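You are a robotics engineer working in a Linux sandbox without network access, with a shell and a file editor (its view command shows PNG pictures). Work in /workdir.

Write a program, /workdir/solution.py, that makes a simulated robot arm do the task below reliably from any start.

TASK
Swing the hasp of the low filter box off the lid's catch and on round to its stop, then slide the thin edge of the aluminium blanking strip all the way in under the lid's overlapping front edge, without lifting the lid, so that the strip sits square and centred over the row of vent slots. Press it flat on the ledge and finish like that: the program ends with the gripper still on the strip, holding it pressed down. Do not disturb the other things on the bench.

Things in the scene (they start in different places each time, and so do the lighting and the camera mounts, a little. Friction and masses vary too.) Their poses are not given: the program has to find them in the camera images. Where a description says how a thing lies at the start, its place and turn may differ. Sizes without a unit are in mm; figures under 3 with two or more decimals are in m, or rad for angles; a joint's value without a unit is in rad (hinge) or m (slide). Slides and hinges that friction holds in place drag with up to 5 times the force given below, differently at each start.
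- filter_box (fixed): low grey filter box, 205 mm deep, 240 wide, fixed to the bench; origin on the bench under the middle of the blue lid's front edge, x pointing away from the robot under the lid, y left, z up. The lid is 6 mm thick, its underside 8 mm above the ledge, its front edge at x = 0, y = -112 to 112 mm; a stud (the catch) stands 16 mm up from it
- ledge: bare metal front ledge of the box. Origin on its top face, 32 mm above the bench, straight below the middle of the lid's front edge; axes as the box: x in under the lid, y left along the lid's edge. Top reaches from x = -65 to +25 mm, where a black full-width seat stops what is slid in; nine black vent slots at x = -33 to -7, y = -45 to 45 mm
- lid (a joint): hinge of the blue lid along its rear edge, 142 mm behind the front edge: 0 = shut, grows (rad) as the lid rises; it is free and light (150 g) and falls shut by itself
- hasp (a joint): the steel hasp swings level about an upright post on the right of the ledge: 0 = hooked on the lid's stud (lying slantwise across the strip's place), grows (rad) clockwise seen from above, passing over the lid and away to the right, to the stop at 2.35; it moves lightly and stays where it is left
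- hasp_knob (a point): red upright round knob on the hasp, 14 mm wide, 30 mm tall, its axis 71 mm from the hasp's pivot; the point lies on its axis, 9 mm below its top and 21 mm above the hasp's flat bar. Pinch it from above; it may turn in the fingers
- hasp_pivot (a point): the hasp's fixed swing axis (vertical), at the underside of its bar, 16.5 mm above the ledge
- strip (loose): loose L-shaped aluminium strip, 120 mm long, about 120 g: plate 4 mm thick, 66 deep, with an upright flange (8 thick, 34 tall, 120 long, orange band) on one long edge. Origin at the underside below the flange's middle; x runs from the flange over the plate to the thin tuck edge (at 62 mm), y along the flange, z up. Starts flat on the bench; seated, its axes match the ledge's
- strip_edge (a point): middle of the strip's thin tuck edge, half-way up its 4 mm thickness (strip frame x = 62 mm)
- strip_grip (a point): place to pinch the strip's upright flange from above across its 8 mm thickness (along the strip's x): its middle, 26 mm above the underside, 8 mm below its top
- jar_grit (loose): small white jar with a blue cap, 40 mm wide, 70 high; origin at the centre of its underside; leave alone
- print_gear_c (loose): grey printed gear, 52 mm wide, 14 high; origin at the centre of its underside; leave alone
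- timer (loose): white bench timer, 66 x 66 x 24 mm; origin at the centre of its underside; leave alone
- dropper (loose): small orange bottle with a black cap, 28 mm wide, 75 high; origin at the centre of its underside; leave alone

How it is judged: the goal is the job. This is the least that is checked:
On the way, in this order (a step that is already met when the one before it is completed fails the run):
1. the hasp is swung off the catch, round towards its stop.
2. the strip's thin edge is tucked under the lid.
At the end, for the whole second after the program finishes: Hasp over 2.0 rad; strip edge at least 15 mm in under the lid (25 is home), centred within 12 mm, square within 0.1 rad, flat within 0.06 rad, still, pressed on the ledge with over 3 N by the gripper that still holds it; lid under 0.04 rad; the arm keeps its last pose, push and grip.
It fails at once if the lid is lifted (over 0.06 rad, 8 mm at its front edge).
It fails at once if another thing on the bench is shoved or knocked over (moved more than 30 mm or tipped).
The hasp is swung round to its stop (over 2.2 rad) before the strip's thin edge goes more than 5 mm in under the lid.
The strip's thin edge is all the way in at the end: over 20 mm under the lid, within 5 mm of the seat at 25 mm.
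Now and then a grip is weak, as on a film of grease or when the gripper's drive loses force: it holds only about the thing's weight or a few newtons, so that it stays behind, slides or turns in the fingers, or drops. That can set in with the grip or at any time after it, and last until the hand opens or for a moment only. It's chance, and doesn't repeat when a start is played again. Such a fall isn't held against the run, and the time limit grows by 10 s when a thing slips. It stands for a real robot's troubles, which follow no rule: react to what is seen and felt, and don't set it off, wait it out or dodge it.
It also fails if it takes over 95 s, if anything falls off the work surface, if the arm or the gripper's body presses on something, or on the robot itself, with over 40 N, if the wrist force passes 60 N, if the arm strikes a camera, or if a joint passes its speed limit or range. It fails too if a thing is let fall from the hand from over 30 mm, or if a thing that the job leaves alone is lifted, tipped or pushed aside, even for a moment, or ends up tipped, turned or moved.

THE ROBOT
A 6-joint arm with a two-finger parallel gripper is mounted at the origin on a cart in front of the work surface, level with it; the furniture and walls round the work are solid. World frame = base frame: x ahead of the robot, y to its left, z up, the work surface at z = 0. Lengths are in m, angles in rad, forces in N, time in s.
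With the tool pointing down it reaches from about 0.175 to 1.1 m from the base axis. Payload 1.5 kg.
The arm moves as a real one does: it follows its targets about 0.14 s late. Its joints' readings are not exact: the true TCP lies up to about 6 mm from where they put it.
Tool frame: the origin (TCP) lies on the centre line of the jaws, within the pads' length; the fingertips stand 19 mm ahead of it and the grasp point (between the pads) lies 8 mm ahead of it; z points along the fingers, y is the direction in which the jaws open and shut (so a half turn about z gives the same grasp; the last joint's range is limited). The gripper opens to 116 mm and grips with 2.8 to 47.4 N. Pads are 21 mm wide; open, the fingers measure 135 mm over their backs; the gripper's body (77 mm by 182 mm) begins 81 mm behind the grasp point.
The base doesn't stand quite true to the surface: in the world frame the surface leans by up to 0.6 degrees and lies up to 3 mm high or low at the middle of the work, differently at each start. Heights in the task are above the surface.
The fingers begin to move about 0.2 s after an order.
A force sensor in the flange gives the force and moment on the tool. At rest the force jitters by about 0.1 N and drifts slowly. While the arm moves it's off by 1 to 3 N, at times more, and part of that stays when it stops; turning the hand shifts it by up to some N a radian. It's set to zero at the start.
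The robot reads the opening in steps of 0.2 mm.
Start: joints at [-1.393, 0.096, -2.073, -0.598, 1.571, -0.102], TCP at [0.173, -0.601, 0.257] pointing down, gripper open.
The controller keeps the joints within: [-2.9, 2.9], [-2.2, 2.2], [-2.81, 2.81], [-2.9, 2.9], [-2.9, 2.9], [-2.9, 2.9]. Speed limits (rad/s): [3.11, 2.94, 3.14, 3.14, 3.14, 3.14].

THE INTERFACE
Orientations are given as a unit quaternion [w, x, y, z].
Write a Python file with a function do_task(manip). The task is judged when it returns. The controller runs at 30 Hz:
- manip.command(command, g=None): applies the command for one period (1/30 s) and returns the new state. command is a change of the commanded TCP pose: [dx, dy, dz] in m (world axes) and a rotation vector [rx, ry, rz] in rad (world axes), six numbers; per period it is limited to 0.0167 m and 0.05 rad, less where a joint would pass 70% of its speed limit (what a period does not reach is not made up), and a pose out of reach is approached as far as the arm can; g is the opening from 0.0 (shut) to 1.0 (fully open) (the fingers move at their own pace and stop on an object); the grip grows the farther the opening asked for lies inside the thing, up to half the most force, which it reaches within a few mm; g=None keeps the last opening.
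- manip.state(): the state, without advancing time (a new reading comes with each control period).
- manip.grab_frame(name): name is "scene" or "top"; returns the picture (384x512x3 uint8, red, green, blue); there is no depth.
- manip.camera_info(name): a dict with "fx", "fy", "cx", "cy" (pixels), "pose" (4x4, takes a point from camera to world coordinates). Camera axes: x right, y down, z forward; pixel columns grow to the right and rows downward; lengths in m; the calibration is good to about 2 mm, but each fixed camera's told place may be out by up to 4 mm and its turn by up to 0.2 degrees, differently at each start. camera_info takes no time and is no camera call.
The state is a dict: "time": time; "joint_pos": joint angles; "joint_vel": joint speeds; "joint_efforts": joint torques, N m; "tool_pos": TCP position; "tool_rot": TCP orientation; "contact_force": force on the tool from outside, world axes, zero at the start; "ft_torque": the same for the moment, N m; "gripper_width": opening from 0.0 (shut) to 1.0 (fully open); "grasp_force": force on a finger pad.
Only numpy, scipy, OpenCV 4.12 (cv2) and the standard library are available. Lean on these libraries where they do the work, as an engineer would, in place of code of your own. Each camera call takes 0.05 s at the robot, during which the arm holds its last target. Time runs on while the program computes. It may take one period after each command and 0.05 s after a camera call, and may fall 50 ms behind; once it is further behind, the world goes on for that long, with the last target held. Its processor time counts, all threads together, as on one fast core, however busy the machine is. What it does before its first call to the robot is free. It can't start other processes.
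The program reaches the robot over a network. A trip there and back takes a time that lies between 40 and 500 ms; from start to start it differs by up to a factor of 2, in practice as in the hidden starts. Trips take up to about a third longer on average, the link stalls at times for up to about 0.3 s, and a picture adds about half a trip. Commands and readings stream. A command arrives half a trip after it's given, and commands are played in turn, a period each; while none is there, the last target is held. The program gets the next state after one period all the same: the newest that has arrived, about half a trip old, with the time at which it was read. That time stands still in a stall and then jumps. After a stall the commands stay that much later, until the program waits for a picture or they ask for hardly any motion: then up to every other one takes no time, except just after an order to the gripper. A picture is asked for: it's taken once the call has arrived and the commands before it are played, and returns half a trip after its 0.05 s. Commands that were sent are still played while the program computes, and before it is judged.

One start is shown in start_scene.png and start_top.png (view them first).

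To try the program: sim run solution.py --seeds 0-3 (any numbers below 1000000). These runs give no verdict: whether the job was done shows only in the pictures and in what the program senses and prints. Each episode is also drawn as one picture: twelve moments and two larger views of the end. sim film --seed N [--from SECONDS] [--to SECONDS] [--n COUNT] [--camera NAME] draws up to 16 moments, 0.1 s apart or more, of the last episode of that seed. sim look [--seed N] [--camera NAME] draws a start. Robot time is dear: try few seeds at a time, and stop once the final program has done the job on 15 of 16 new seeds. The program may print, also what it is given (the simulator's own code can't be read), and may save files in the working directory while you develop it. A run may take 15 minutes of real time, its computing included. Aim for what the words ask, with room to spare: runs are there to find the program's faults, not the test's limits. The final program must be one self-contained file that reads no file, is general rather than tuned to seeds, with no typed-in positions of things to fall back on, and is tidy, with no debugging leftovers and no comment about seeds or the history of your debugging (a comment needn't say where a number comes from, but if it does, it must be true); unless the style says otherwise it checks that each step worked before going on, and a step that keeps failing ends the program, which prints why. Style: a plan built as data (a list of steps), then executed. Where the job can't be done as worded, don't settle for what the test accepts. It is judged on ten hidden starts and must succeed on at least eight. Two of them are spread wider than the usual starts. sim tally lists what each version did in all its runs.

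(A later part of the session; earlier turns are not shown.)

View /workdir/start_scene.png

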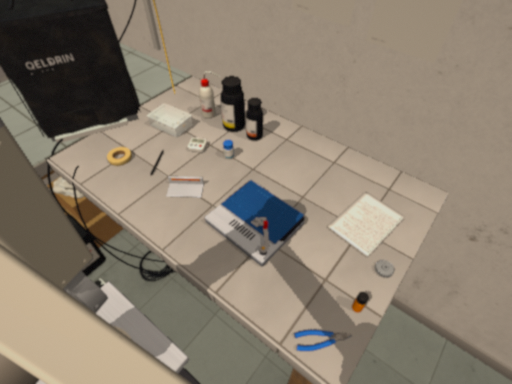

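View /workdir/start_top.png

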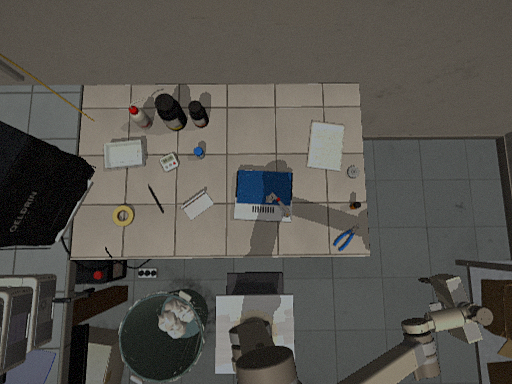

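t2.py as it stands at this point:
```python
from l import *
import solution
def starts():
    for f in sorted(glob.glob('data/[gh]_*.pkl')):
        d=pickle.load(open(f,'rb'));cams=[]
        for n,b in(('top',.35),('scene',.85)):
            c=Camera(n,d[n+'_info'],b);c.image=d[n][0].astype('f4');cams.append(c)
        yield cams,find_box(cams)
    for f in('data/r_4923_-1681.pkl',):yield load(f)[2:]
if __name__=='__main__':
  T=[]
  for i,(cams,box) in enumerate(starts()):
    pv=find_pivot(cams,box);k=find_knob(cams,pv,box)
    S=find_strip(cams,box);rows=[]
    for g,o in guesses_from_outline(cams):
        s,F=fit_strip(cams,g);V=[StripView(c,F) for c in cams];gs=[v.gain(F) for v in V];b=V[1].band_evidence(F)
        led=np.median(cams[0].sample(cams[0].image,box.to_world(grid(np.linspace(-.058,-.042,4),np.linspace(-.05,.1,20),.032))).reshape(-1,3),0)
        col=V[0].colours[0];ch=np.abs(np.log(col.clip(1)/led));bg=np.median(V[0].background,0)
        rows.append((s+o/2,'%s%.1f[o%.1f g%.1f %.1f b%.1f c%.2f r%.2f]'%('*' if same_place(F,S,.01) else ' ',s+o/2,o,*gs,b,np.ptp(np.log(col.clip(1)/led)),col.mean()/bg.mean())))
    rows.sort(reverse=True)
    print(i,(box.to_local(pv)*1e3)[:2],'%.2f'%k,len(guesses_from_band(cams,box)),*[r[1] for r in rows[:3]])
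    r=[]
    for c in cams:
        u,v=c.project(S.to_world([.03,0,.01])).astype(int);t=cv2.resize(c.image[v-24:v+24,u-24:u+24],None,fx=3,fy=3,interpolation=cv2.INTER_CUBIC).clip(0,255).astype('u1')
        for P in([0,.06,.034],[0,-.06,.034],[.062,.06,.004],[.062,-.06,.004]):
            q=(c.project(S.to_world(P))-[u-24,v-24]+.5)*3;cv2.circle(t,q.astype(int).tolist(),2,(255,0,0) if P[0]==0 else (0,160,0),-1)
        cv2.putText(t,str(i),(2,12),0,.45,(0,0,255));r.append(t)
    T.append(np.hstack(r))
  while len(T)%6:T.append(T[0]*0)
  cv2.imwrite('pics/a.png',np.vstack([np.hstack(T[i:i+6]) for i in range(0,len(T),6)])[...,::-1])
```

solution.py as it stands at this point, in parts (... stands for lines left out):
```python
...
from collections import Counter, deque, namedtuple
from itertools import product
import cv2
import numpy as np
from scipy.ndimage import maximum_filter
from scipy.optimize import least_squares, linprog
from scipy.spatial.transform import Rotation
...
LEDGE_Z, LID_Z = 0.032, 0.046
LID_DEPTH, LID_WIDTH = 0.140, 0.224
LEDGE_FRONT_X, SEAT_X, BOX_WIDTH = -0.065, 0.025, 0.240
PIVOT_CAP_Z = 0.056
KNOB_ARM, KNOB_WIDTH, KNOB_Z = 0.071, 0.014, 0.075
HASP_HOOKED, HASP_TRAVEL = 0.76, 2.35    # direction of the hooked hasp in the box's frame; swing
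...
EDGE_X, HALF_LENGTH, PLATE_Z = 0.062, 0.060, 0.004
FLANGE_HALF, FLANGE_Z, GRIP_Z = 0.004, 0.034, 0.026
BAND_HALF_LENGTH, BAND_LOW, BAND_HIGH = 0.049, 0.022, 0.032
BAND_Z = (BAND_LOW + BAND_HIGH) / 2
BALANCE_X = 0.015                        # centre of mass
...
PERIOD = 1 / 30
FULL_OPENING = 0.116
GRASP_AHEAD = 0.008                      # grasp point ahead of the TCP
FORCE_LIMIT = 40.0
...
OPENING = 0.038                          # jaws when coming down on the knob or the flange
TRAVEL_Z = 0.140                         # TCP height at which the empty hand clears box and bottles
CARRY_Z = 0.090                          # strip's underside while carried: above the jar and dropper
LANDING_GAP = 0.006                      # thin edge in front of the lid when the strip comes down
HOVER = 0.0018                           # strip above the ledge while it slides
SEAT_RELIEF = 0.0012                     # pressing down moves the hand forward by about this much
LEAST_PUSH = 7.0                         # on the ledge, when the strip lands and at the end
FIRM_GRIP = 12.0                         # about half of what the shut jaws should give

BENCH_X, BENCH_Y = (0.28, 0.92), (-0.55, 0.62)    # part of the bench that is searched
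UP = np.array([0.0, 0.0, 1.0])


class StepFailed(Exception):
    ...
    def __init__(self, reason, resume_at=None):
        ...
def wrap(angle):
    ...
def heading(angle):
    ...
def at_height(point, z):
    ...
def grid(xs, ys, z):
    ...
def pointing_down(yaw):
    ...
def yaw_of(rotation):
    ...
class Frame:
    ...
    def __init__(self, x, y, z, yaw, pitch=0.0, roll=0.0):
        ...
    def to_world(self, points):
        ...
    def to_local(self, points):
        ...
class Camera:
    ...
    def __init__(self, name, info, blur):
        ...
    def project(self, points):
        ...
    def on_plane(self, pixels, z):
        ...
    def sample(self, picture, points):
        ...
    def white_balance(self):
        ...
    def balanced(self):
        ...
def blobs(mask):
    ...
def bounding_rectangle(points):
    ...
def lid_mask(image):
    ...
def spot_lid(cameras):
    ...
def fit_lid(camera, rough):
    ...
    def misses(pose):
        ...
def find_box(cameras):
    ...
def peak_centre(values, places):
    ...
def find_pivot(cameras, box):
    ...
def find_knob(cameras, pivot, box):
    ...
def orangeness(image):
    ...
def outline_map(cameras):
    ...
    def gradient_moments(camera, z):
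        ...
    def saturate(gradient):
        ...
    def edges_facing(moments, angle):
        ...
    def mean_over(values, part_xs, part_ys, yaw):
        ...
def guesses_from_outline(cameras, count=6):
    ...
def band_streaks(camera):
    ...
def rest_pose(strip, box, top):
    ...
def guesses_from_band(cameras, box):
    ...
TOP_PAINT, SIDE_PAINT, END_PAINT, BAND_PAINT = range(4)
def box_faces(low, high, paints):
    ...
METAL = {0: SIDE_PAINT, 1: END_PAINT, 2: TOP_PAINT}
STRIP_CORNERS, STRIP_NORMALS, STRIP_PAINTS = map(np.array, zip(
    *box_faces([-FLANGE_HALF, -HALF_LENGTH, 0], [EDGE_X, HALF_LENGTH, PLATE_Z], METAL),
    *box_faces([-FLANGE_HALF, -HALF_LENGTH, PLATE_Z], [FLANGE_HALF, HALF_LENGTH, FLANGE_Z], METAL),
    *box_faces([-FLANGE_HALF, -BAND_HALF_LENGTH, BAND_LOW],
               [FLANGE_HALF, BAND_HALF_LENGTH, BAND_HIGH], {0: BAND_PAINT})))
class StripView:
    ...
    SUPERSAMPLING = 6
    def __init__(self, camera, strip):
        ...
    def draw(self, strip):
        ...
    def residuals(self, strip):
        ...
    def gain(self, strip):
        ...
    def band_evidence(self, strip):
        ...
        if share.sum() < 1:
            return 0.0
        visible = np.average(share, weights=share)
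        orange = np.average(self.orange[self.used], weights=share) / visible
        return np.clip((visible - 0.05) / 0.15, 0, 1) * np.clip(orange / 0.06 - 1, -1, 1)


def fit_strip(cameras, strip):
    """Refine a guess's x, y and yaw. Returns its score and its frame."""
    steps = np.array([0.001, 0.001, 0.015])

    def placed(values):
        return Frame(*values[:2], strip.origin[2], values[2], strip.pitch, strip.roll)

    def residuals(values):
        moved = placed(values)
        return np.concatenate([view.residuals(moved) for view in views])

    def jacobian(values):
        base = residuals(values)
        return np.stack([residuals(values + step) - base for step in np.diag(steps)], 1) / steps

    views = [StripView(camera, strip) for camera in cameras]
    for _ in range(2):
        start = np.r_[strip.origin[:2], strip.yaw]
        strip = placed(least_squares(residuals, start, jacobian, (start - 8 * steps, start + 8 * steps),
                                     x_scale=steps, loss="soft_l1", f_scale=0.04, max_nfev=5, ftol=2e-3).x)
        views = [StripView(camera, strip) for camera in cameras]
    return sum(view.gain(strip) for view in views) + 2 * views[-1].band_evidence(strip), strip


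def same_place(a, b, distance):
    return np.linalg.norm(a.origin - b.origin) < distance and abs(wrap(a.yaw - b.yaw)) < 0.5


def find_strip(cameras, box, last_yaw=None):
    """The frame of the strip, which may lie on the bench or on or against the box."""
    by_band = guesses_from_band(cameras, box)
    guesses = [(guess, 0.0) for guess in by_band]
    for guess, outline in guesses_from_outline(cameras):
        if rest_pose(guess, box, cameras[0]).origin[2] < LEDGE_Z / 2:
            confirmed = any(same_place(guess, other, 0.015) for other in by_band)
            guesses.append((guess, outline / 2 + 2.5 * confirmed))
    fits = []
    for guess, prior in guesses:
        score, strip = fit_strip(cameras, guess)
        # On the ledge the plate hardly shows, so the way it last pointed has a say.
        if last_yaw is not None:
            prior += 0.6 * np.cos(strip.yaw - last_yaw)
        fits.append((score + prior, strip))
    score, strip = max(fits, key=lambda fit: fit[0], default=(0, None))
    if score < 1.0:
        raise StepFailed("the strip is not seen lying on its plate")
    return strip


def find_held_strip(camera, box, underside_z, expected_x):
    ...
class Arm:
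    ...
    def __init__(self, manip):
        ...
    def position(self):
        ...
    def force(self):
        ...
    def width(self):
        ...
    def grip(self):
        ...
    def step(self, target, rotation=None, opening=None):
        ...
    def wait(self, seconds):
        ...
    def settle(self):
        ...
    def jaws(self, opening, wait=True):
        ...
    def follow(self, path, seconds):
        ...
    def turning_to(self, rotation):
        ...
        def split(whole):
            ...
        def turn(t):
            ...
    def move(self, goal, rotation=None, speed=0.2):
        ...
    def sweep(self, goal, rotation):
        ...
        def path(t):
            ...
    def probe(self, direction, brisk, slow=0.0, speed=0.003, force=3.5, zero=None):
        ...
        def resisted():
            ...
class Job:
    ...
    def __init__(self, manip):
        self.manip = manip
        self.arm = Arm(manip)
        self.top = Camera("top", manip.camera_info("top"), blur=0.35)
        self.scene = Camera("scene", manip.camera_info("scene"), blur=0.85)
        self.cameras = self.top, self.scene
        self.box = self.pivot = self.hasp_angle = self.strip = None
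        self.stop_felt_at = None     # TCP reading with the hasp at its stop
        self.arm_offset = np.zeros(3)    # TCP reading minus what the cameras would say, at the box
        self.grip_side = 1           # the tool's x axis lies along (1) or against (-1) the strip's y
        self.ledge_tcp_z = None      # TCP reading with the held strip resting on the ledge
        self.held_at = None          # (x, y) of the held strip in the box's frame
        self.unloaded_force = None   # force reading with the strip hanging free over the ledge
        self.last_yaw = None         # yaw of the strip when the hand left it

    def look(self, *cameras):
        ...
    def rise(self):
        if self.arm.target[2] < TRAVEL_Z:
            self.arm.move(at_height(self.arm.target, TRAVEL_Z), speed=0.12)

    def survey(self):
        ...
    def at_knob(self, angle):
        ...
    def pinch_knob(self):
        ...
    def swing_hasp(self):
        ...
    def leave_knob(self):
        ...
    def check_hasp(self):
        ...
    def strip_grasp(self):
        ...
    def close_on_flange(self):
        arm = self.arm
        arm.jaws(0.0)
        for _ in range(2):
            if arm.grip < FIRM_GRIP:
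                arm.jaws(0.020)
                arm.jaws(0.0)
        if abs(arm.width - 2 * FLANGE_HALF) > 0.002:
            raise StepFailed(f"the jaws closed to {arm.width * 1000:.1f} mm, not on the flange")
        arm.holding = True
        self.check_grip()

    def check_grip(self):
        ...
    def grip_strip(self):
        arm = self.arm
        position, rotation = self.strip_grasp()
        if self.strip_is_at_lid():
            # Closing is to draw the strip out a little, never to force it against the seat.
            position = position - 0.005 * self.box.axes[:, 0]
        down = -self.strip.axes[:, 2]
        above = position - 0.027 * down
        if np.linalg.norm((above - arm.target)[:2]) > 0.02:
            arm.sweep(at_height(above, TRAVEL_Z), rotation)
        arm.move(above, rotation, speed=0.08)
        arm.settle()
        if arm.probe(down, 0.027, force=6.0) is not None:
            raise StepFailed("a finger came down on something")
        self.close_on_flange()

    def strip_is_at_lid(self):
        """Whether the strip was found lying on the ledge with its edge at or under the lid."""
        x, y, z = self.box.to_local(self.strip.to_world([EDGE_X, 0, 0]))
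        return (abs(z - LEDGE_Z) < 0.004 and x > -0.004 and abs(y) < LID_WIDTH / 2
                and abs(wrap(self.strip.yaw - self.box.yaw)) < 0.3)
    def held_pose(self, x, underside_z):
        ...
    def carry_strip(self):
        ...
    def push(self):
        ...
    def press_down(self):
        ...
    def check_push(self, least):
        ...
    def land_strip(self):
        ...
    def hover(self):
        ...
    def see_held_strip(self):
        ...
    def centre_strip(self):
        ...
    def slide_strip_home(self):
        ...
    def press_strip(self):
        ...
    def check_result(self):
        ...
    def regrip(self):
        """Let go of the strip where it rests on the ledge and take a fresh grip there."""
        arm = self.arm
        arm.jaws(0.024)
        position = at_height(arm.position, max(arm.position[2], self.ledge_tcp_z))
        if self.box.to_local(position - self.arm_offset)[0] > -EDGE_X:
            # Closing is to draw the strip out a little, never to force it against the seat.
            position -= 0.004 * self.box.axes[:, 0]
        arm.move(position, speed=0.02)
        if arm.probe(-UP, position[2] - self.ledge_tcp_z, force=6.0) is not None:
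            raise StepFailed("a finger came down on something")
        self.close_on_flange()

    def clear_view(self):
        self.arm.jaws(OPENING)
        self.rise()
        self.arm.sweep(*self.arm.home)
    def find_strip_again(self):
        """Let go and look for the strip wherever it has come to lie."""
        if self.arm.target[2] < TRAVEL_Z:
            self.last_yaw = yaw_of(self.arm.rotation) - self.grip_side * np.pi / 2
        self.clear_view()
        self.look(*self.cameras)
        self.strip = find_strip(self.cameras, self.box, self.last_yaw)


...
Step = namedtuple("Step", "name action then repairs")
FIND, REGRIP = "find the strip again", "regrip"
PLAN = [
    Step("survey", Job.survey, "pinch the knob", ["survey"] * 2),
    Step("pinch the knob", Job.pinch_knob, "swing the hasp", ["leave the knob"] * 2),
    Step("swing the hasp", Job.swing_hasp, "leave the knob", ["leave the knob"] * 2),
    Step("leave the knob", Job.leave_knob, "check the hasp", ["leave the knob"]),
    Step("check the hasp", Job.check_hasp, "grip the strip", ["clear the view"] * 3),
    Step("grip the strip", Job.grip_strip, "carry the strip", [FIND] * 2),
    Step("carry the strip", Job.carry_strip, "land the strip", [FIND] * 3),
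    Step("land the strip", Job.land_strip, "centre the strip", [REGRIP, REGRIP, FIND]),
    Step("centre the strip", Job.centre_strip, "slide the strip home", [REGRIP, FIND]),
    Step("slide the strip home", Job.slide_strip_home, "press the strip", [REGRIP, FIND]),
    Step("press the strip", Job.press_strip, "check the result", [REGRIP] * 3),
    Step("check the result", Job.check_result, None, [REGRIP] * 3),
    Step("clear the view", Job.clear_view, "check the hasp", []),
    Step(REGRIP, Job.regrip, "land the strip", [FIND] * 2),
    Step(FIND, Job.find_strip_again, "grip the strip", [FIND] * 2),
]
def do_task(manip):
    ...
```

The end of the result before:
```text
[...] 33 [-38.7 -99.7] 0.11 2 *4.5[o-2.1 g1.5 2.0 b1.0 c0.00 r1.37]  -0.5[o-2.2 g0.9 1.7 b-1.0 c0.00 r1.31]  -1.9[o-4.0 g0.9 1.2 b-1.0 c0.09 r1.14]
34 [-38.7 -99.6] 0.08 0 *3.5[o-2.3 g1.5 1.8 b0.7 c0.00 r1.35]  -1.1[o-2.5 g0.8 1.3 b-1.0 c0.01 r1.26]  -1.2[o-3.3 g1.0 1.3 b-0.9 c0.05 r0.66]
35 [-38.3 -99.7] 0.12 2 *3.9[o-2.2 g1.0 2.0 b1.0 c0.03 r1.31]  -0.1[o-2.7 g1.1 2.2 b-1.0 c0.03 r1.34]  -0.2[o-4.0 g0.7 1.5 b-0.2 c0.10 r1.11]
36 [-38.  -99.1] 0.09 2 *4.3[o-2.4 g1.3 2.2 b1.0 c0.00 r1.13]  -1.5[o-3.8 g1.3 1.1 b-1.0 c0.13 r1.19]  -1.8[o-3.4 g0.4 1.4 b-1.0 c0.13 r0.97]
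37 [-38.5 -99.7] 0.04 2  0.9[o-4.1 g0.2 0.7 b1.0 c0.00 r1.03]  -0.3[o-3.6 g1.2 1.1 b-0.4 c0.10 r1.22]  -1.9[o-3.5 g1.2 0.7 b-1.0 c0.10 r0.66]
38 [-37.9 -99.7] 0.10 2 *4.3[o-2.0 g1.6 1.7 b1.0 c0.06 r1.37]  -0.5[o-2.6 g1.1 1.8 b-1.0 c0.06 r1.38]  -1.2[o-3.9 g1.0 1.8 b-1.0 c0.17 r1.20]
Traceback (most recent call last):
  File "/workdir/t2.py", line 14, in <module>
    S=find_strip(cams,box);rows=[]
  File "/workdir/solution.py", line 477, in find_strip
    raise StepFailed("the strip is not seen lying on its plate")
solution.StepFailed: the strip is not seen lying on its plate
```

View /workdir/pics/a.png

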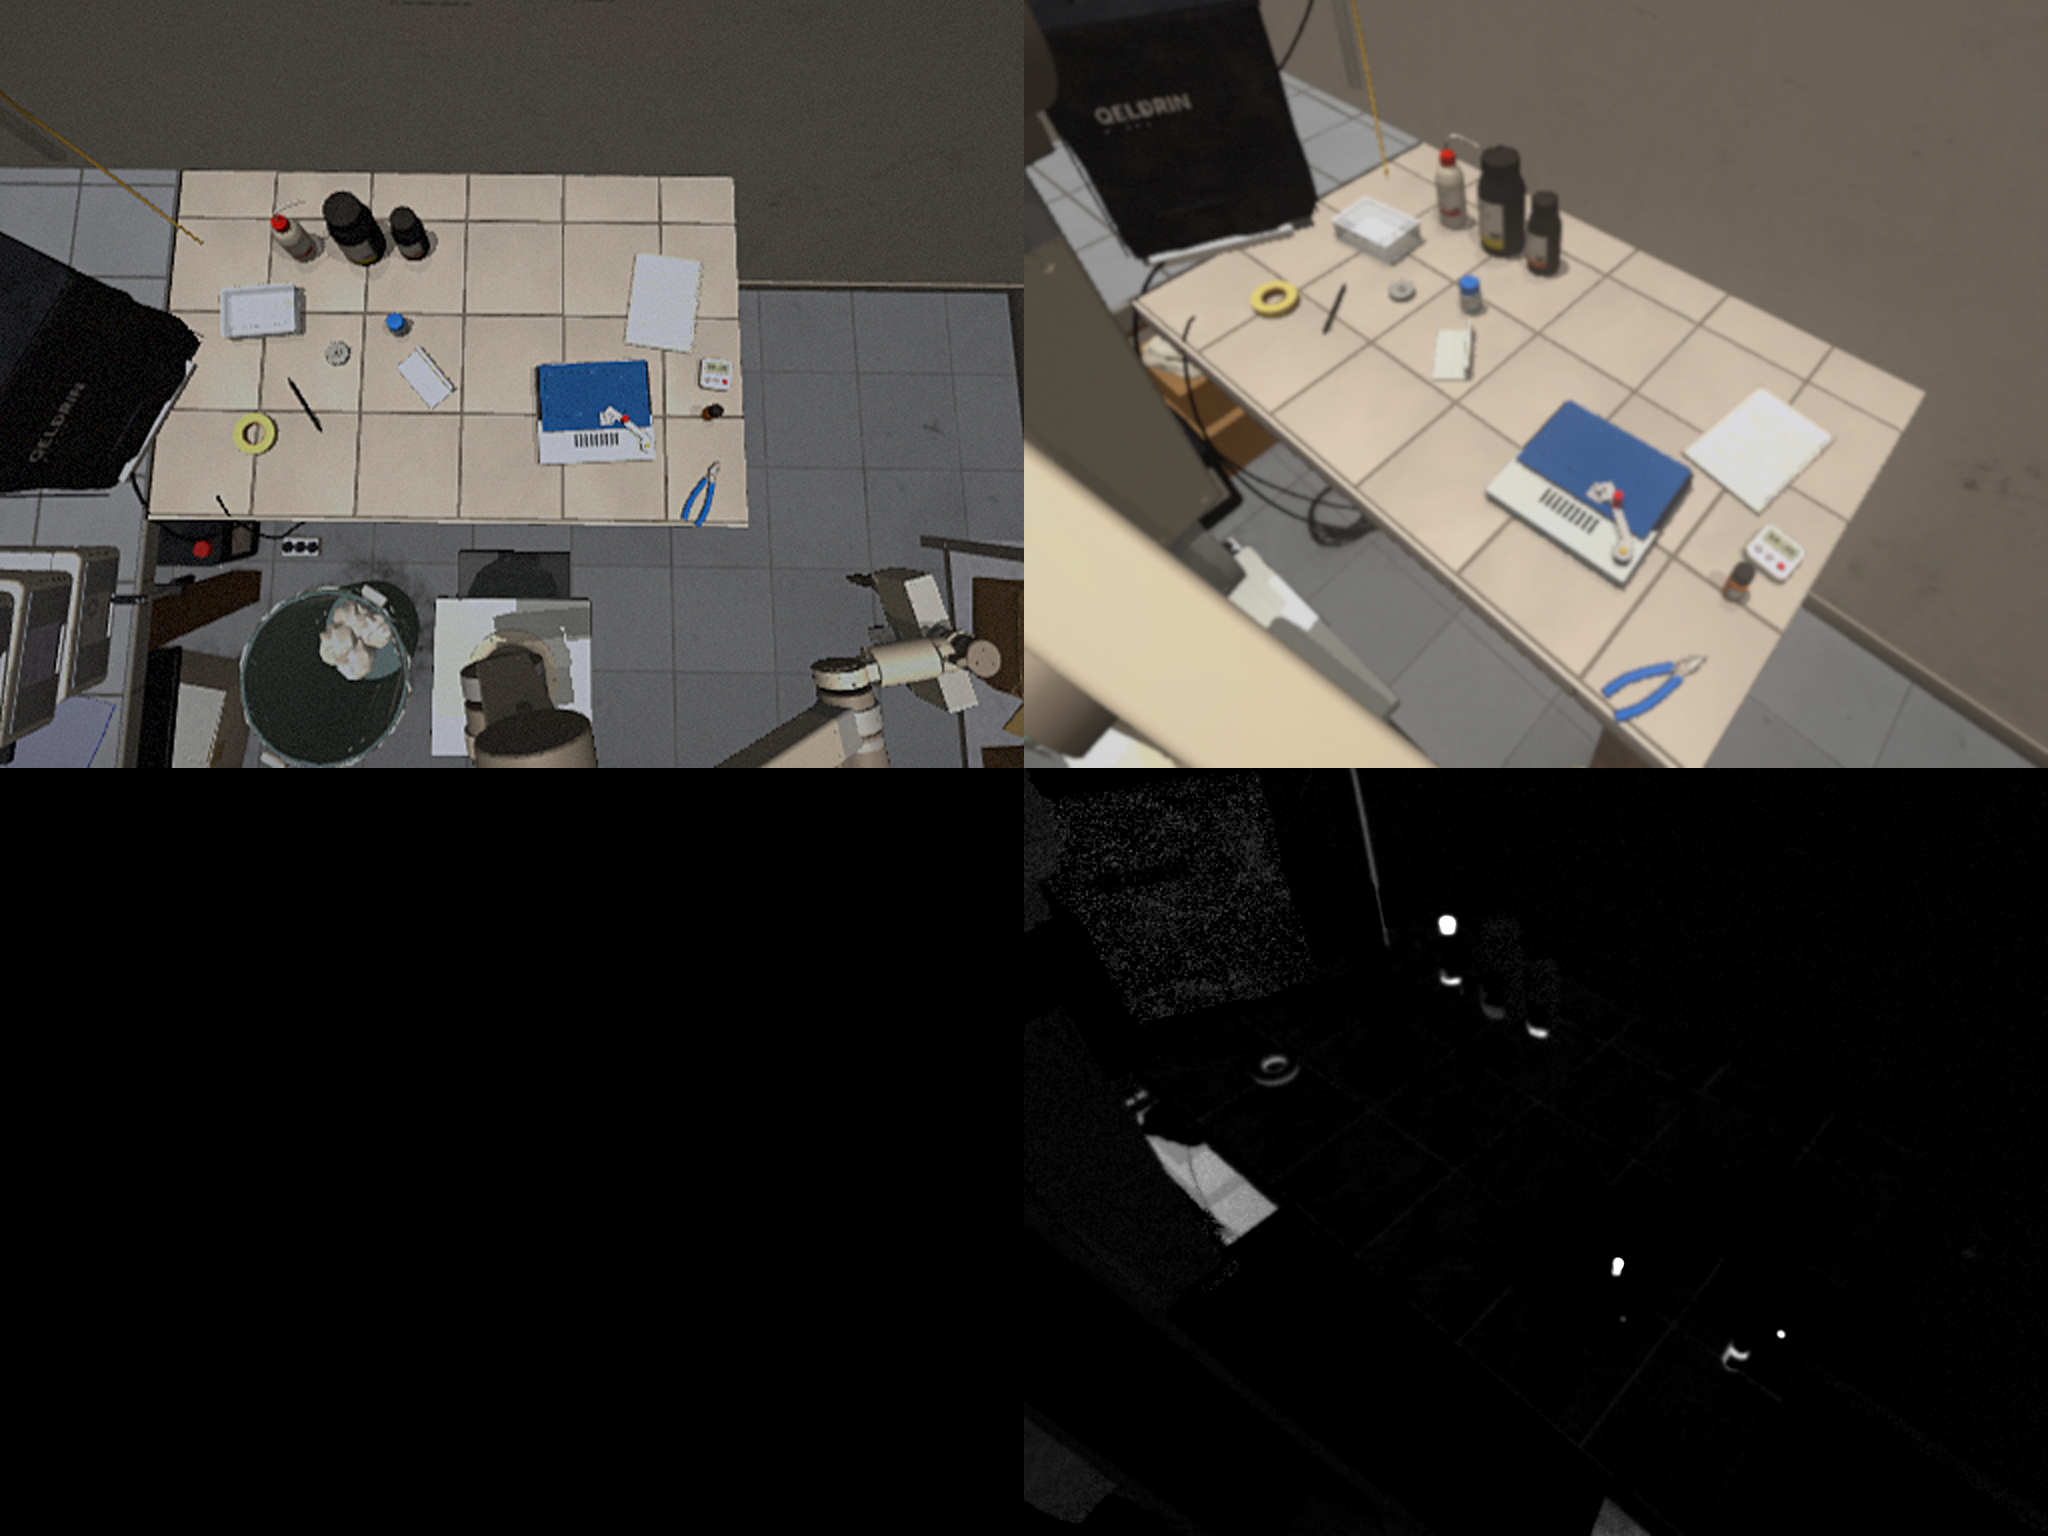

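```bash
cd /workdir; cat > e6.py <<'E'
exec(open('ed.py').read())
rep("def fit_strip(cameras, strip):\n    \"\"\"Refine a guess's x, y and yaw. Returns its score and its frame.\"\"\"",
"def fit_strip(cameras, strip, metal):\n    \"\"\"Refine a guess's x, y and yaw and return its score and frame. metal is the colour that level\n    bare metal has in the top picture.\"\"\"")
rep('''    return sum(view.gain(strip) for view in views) + 2 * views[-1].band_evidence(strip), strip
''','''    top, scene = views
    score = top.gain(strip) + scene.gain(strip) + 2 * scene.band_evidence(strip)
    tint = np.ptp(np.log(top.colours[TOP_PAINT].clip(1) / metal))
    return score - min(10 * tint, 1.0), strip
''')
rep("def find_strip(cameras, box, last_yaw=None):","def find_strip(cameras, box, last_yaw=None, ruled_out=()):")
rep('''    by_band = guesses_from_band(cameras, box)
''','''    top = cameras[0]
    ledge = box.to_world(grid(np.linspace(-0.058, -0.042, 4), np.linspace(-0.05, 0.10, 20), LEDGE_Z))
    metal = np.median(top.sample(top.image, ledge), axis=(0, 1)).clip(1)
    by_band = guesses_from_band(cameras, box)
''')
rep("rest_pose(guess, box, cameras[0])","rest_pose(guess, box, top)")
rep("score, strip = fit_strip(cameras, guess)","score, strip = fit_strip(cameras, guess, metal)")
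rep('''        fits.append((score + prior, strip))
''','''        if not any(same_place(strip, empty, 0.010) for empty in ruled_out):
            fits.append((score + prior, strip))
''')
rep("default=(0, None))\n    if score < 1.0:","default=(-np.inf, None))\n    if score < -0.3:")
rep("count=6","count=8")
rep("self.box, self.last_yaw)","self.box, self.last_yaw, self.ruled_out)")
rep("        self.last_yaw = None  ","        self.ruled_out = []          # supposed strips on which the jaws closed empty\n        self.last_yaw = None  ")
rep("            if arm.grip < FIRM_GRIP:\n                arm.jaws(0.020)","            if arm.grip < FIRM_GRIP and arm.width > FLANGE_HALF:\n                arm.jaws(0.020)")
rep('''            raise StepFailed("a finger came down on something")
        self.close_on_flange()

    def strip_is''','''            raise StepFailed("a finger came down on something")
        try:
            self.close_on_flange()
        finally:
            if arm.width < FLANGE_HALF:
                self.ruled_out.append(self.strip)

    def strip_is''')
rep("FIRM_GRIP = 12.0                         # about half of what the shut jaws should give","FIRM_GRIP = 8.0                          # least pad force that counts as holding the strip")
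rep('''        if self.arm.target[2] < TRAVEL_Z:
            self.last_yaw''','''        if self.arm.target[2] < TRAVEL_Z and self.strip not in self.ruled_out:
            self.last_yaw''')
open('solution.py','w').write(s)
E
python3 e6.py; python3 - <<'E'
s=open('/workdir/t2.py').read()
s=s.replace("        s,F=fit_strip(cams,g);","        led=np.median(cams[0].sample(cams[0].image,box.to_world(grid(np.linspace(-.058,-.042,4),np.linspace(-.05,.1,20),.032))).reshape(-1,3),0)\n        s,F=fit_strip(cams,g,led);")
s=s.replace("*[r[1] for r in rows[:3]])","*[r[1] for r in rows[:2]],[round(float(fit_strip(cams,g,led)[0]),1) for g in guesses_from_band(cams,box)])")
open('/workdir/t2.py','w').write(s)
E
OMP_NUM_THREADS=1 python3 t2.py
```

View /workdir/pics/a.png

```text
0 [-37.6 -99.1] 0.06 2 *3.0[o-3.1 g1.1 1.5 b1.0 c0.01 r1.13]  -1.5[o-3.4 g1.0 1.2 b-1.0 c0.00 r1.16] [3.2, 4.5]
1 [ -38.9 -100.1] 0.12 2 *3.9[o-2.4 g1.5 1.7 b1.0 c0.00 r1.44]  -1.4[o-4.0 g0.7 1.1 b-0.5 c0.03 r1.08] [5.1, 3.4]
2 [-38.5 -98.9] 0.08 2 *3.3[o-2.7 g1.2 1.8 b0.8 c0.00 r1.11]  -0.8[o-3.0 g1.1 1.7 b-1.0 c0.00 r1.22] [2.0, 4.6]
3 [-38.7 -99.1] 0.03 2 *3.3[o-3.3 g1.1 1.8 b1.0 c0.00 r1.18]  -2.2[o-4.5 g1.1 1.6 b-1.0 c0.06 r1.16] [4.9, 3.2]
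4 [-37.9 -99.3] 0.02 2 *3.5[o-2.6 g1.2 1.6 b1.0 c0.01 r1.15]  -0.9[o-3.0 g1.0 1.6 b-1.0 c0.01 r1.16] [2.6, 4.8]
5 [-38.3 -99.9] 0.09 2 *3.5[o-2.5 g1.4 1.4 b1.0 c0.00 r1.39]  -1.4[o-3.4 g0.8 1.0 b-0.4 c0.07 r1.06] [4.7, 2.2]
6 [ -38.5 -100. ] 0.13 2 *3.4[o-2.6 g0.9 1.8 b1.0 c0.01 r1.10]  -0.9[o-3.1 g1.0 1.8 b-1.0 c0.01 r1.16] [2.4, 4.7]
7 [-38.6 -99.9] 0.05 2 *4.1[o-2.5 g1.3 2.0 b1.0 c0.00 r1.24]  -1.9[o-3.7 g0.8 1.2 b-0.5 c0.14 r1.07] [5.3, 3.1]
8 [-37.8 -99.4] 0.10 2 *4.0[o-2.8 g1.3 2.1 b1.0 c0.01 r1.20]  -0.3[o-3.4 g0.9 1.5 b0.0 c0.16 r1.20] [5.4, 3.0]
9 [ -38.4 -100. ] 0.11 2 *3.1[o-2.0 g1.2 1.8 b0.6 c0.00 r1.20]  -0.5[o-2.5 g1.2 1.7 b-1.0 c0.00 r1.27] [2.2, 4.4]
10 [-38.2 -99.5] 0.08 2 *3.6[o-2.3 g1.3 1.5 b1.0 c0.00 r1.27]  -0.7[o-2.9 g1.3 1.5 b-1.0 c0.00 r1.26] [2.6, 4.7]
11 [-39.  -98.9] 0.05 0 *3.3[o-2.0 g1.3 2.0 b0.5 c0.00 r1.21]  -2.8[o-4.3 g0.3 0.7 b-0.4 c0.10 r1.11] []
12 [-37.8 -98.9] 0.03 0 *1.4[o-3.0 g1.0 1.8 b0.1 c0.00 r1.17]  -0.1[o-2.7 g0.8 1.3 b-0.4 c0.01 r1.21] []
13 [-38.2 -99.9] 0.02 2 *4.3[o-2.0 g1.5 1.9 b1.0 c0.01 r1.35]  0.1[o-4.4 g1.1 1.9 b-0.0 c0.08 r1.24] [5.4, 3.1]
14 [-37.9 -99.6] 0.10 0 *1.7[o-2.1 g1.6 1.4 b-0.1 c0.01 r1.42]  -2.1[o-3.2 g0.7 0.9 b-0.9 c0.02 r1.30] []
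15 [-38.7 -98.4] 0.06 2 *3.3[o-2.1 g1.5 1.9 b0.7 c0.04 r1.26]  -1.6[o-4.0 g0.7 1.5 b-0.4 c0.11 r1.13] [4.4, 2.4]
16 [-38.  -99.2] 0.13 2 *3.3[o-3.0 g1.0 1.8 b1.0 c0.00 r1.14]  -0.7[o-3.1 g1.1 1.8 b-1.0 c0.00 r1.23] [3.4, 4.9]
17 [-38.4 -99. ] 0.14 2 *4.1[o-2.4 g1.4 2.2 b1.0 c0.04 r1.25]  -1.3[o-3.3 g0.9 1.0 b-0.3 c0.22 r1.17] [5.3, 2.6]
18 [-37.3 -99.3] 0.06 0 *1.1[o-2.3 g1.0 1.3 b0.0 c0.00 r1.27]  -0.7[o-3.9 g0.7 1.2 b-0.0 c0.06 r1.17] []
19 [-39.5 -99.5] 0.14 2 *3.6[o-2.5 g1.4 1.5 b1.0 c0.00 r1.25]  0.2[o-3.6 g0.8 1.3 b0.3 c0.07 r1.18] [5.0, 2.7]
20 [-37.7 -99.3] 0.08 2 *3.6[o-2.8 g1.0 2.0 b1.0 c0.01 r1.15]  -0.8[o-3.0 g1.0 1.8 b-1.0 c0.01 r1.20] [3.1, 5.0]
21 [ -38.7 -100.1] 0.06 2 *3.4[o-2.5 g1.4 2.3 b0.5 c0.00 r1.22]  -2.4[o-3.7 g0.8 0.8 b-0.6 c0.14 r1.15] [4.7, 2.2]
22 [-38.8 -99.4] 0.04 2 *4.2[o-2.0 g1.4 1.8 b1.0 c0.00 r1.41]  -0.6[o-2.4 g0.9 1.7 b-1.0 c0.00 r1.35] [2.6, 5.2]
23 [-39.4 -99. ] 0.09 2 *4.0[o-2.0 g1.5 2.0 b1.0 c0.05 r1.31]  -0.9[o-2.6 g1.0 1.9 b-1.0 c0.05 r1.34] [2.9, 5.0]
24 [-39.1 -99.2] 0.05 0 *1.7[o-2.3 g1.5 1.7 b-0.1 c0.01 r1.30]  -1.0[o-2.9 g1.3 1.0 b-0.9 c0.01 r1.31] []
25 [-39.2 -99.2] 0.11 2 *3.3[o-2.4 g1.2 1.4 b1.0 c0.01 r1.30]  -2.2[o-3.8 g1.0 1.7 b-1.0 c0.12 r1.20] [4.5, 1.6]
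26 [-38.7 -99.7] 0.08 2 *4.7[o-2.2 g1.4 2.5 b1.0 c0.01 r1.21]  -1.6[o-4.1 g1.2 0.6 b-0.3 c0.09 r1.12] [5.8, 3.2]
27 [-38.5 -98.6] 0.02 2 *1.3[o-2.5 g1.3 1.3 b-0.0 c0.00 r1.35]  -0.8[o-2.4 g1.0 1.4 b-1.0 c0.00 r1.28] [3.3, 0.6]
28 [-38.3 -99. ] 0.09 2 *3.2[o-3.0 g0.9 1.8 b1.0 c0.00 r1.07]  -1.2[o-3.5 g1.0 1.7 b-1.0 c0.01 r1.14] [3.2, 4.7]
29 [-38.4 -99.9] 0.02 0 *1.7[o-2.6 g1.0 2.2 b0.0 c0.01 r1.10]  -2.0[o-3.9 g1.4 1.5 b-1.0 c0.15 r1.20] []
30 [-38.2 -99.8] 0.09 2  -1.3[o-2.5 g1.2 1.7 b-1.0 c0.10 r1.58]  -1.7[o-4.2 g1.4 2.0 b-1.0 c0.09 r0.72] [2.9, 1.9]
31 [-38.7 -99.7] 0.08 2 *4.0[o-2.1 g1.4 1.7 b1.0 c0.00 r1.19]  -0.5[o-2.8 g1.1 1.8 b-1.0 c0.00 r1.19] [2.5, 5.0]
32 [-38.  -99.4] 0.08 2 *3.1[o-2.7 g1.1 1.6 b0.9 c0.01 r1.23]  -1.1[o-3.0 g0.8 1.7 b-1.0 c0.01 r1.20] [1.8, 4.5]
33 [-38.7 -99.7] 0.11 2 *4.5[o-2.1 g1.5 2.0 b1.0 c0.00 r1.37]  -0.6[o-2.2 g0.9 1.7 b-1.0 c0.00 r1.31] [2.9, 5.5]
34 [-38.7 -99.6] 0.08 0 *3.5[o-2.3 g1.5 1.8 b0.7 c0.00 r1.35]  -1.2[o-2.5 g0.8 1.3 b-1.0 c0.01 r1.26] []
35 [-38.3 -99.7] 0.12 2 *3.6[o-2.2 g1.0 2.0 b1.0 c0.03 r1.31]  -0.4[o-2.7 g1.1 2.2 b-1.0 c0.03 r1.34] [3.3, 4.7]
36 [-38.  -99.1] 0.09 2 *4.3[o-2.4 g1.3 2.2 b1.0 c0.00 r1.13]  -2.5[o-3.8 g1.3 1.1 b-1.0 c0.13 r1.19] [5.5, 3.1]
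37 [-38.5 -99.7] 0.04 2 *0.9[o-4.1 g0.2 0.7 b1.0 c0.00 r1.03]  -1.2[o-3.6 g1.2 1.1 b-0.4 c0.10 r1.22] [3.1, 2.9]
38 [-37.9 -99.7] 0.10 2 *3.7[o-2.0 g1.6 1.7 b1.0 c0.06 r1.37]  -1.1[o-2.6 g1.1 1.8 b-1.0 c0.06 r1.38] [2.7, 4.7]
Traceback (most recent call last):
  File "/workdir/t2.py", line 14, in <module>
    S=find_strip(cams,box);rows=[]
  File "/workdir/solution.py", line 485, in find_strip
    raise StepFailed("the strip is not seen lying on its plate")
solution.StepFailed: the strip is not seen lying on its plate
```

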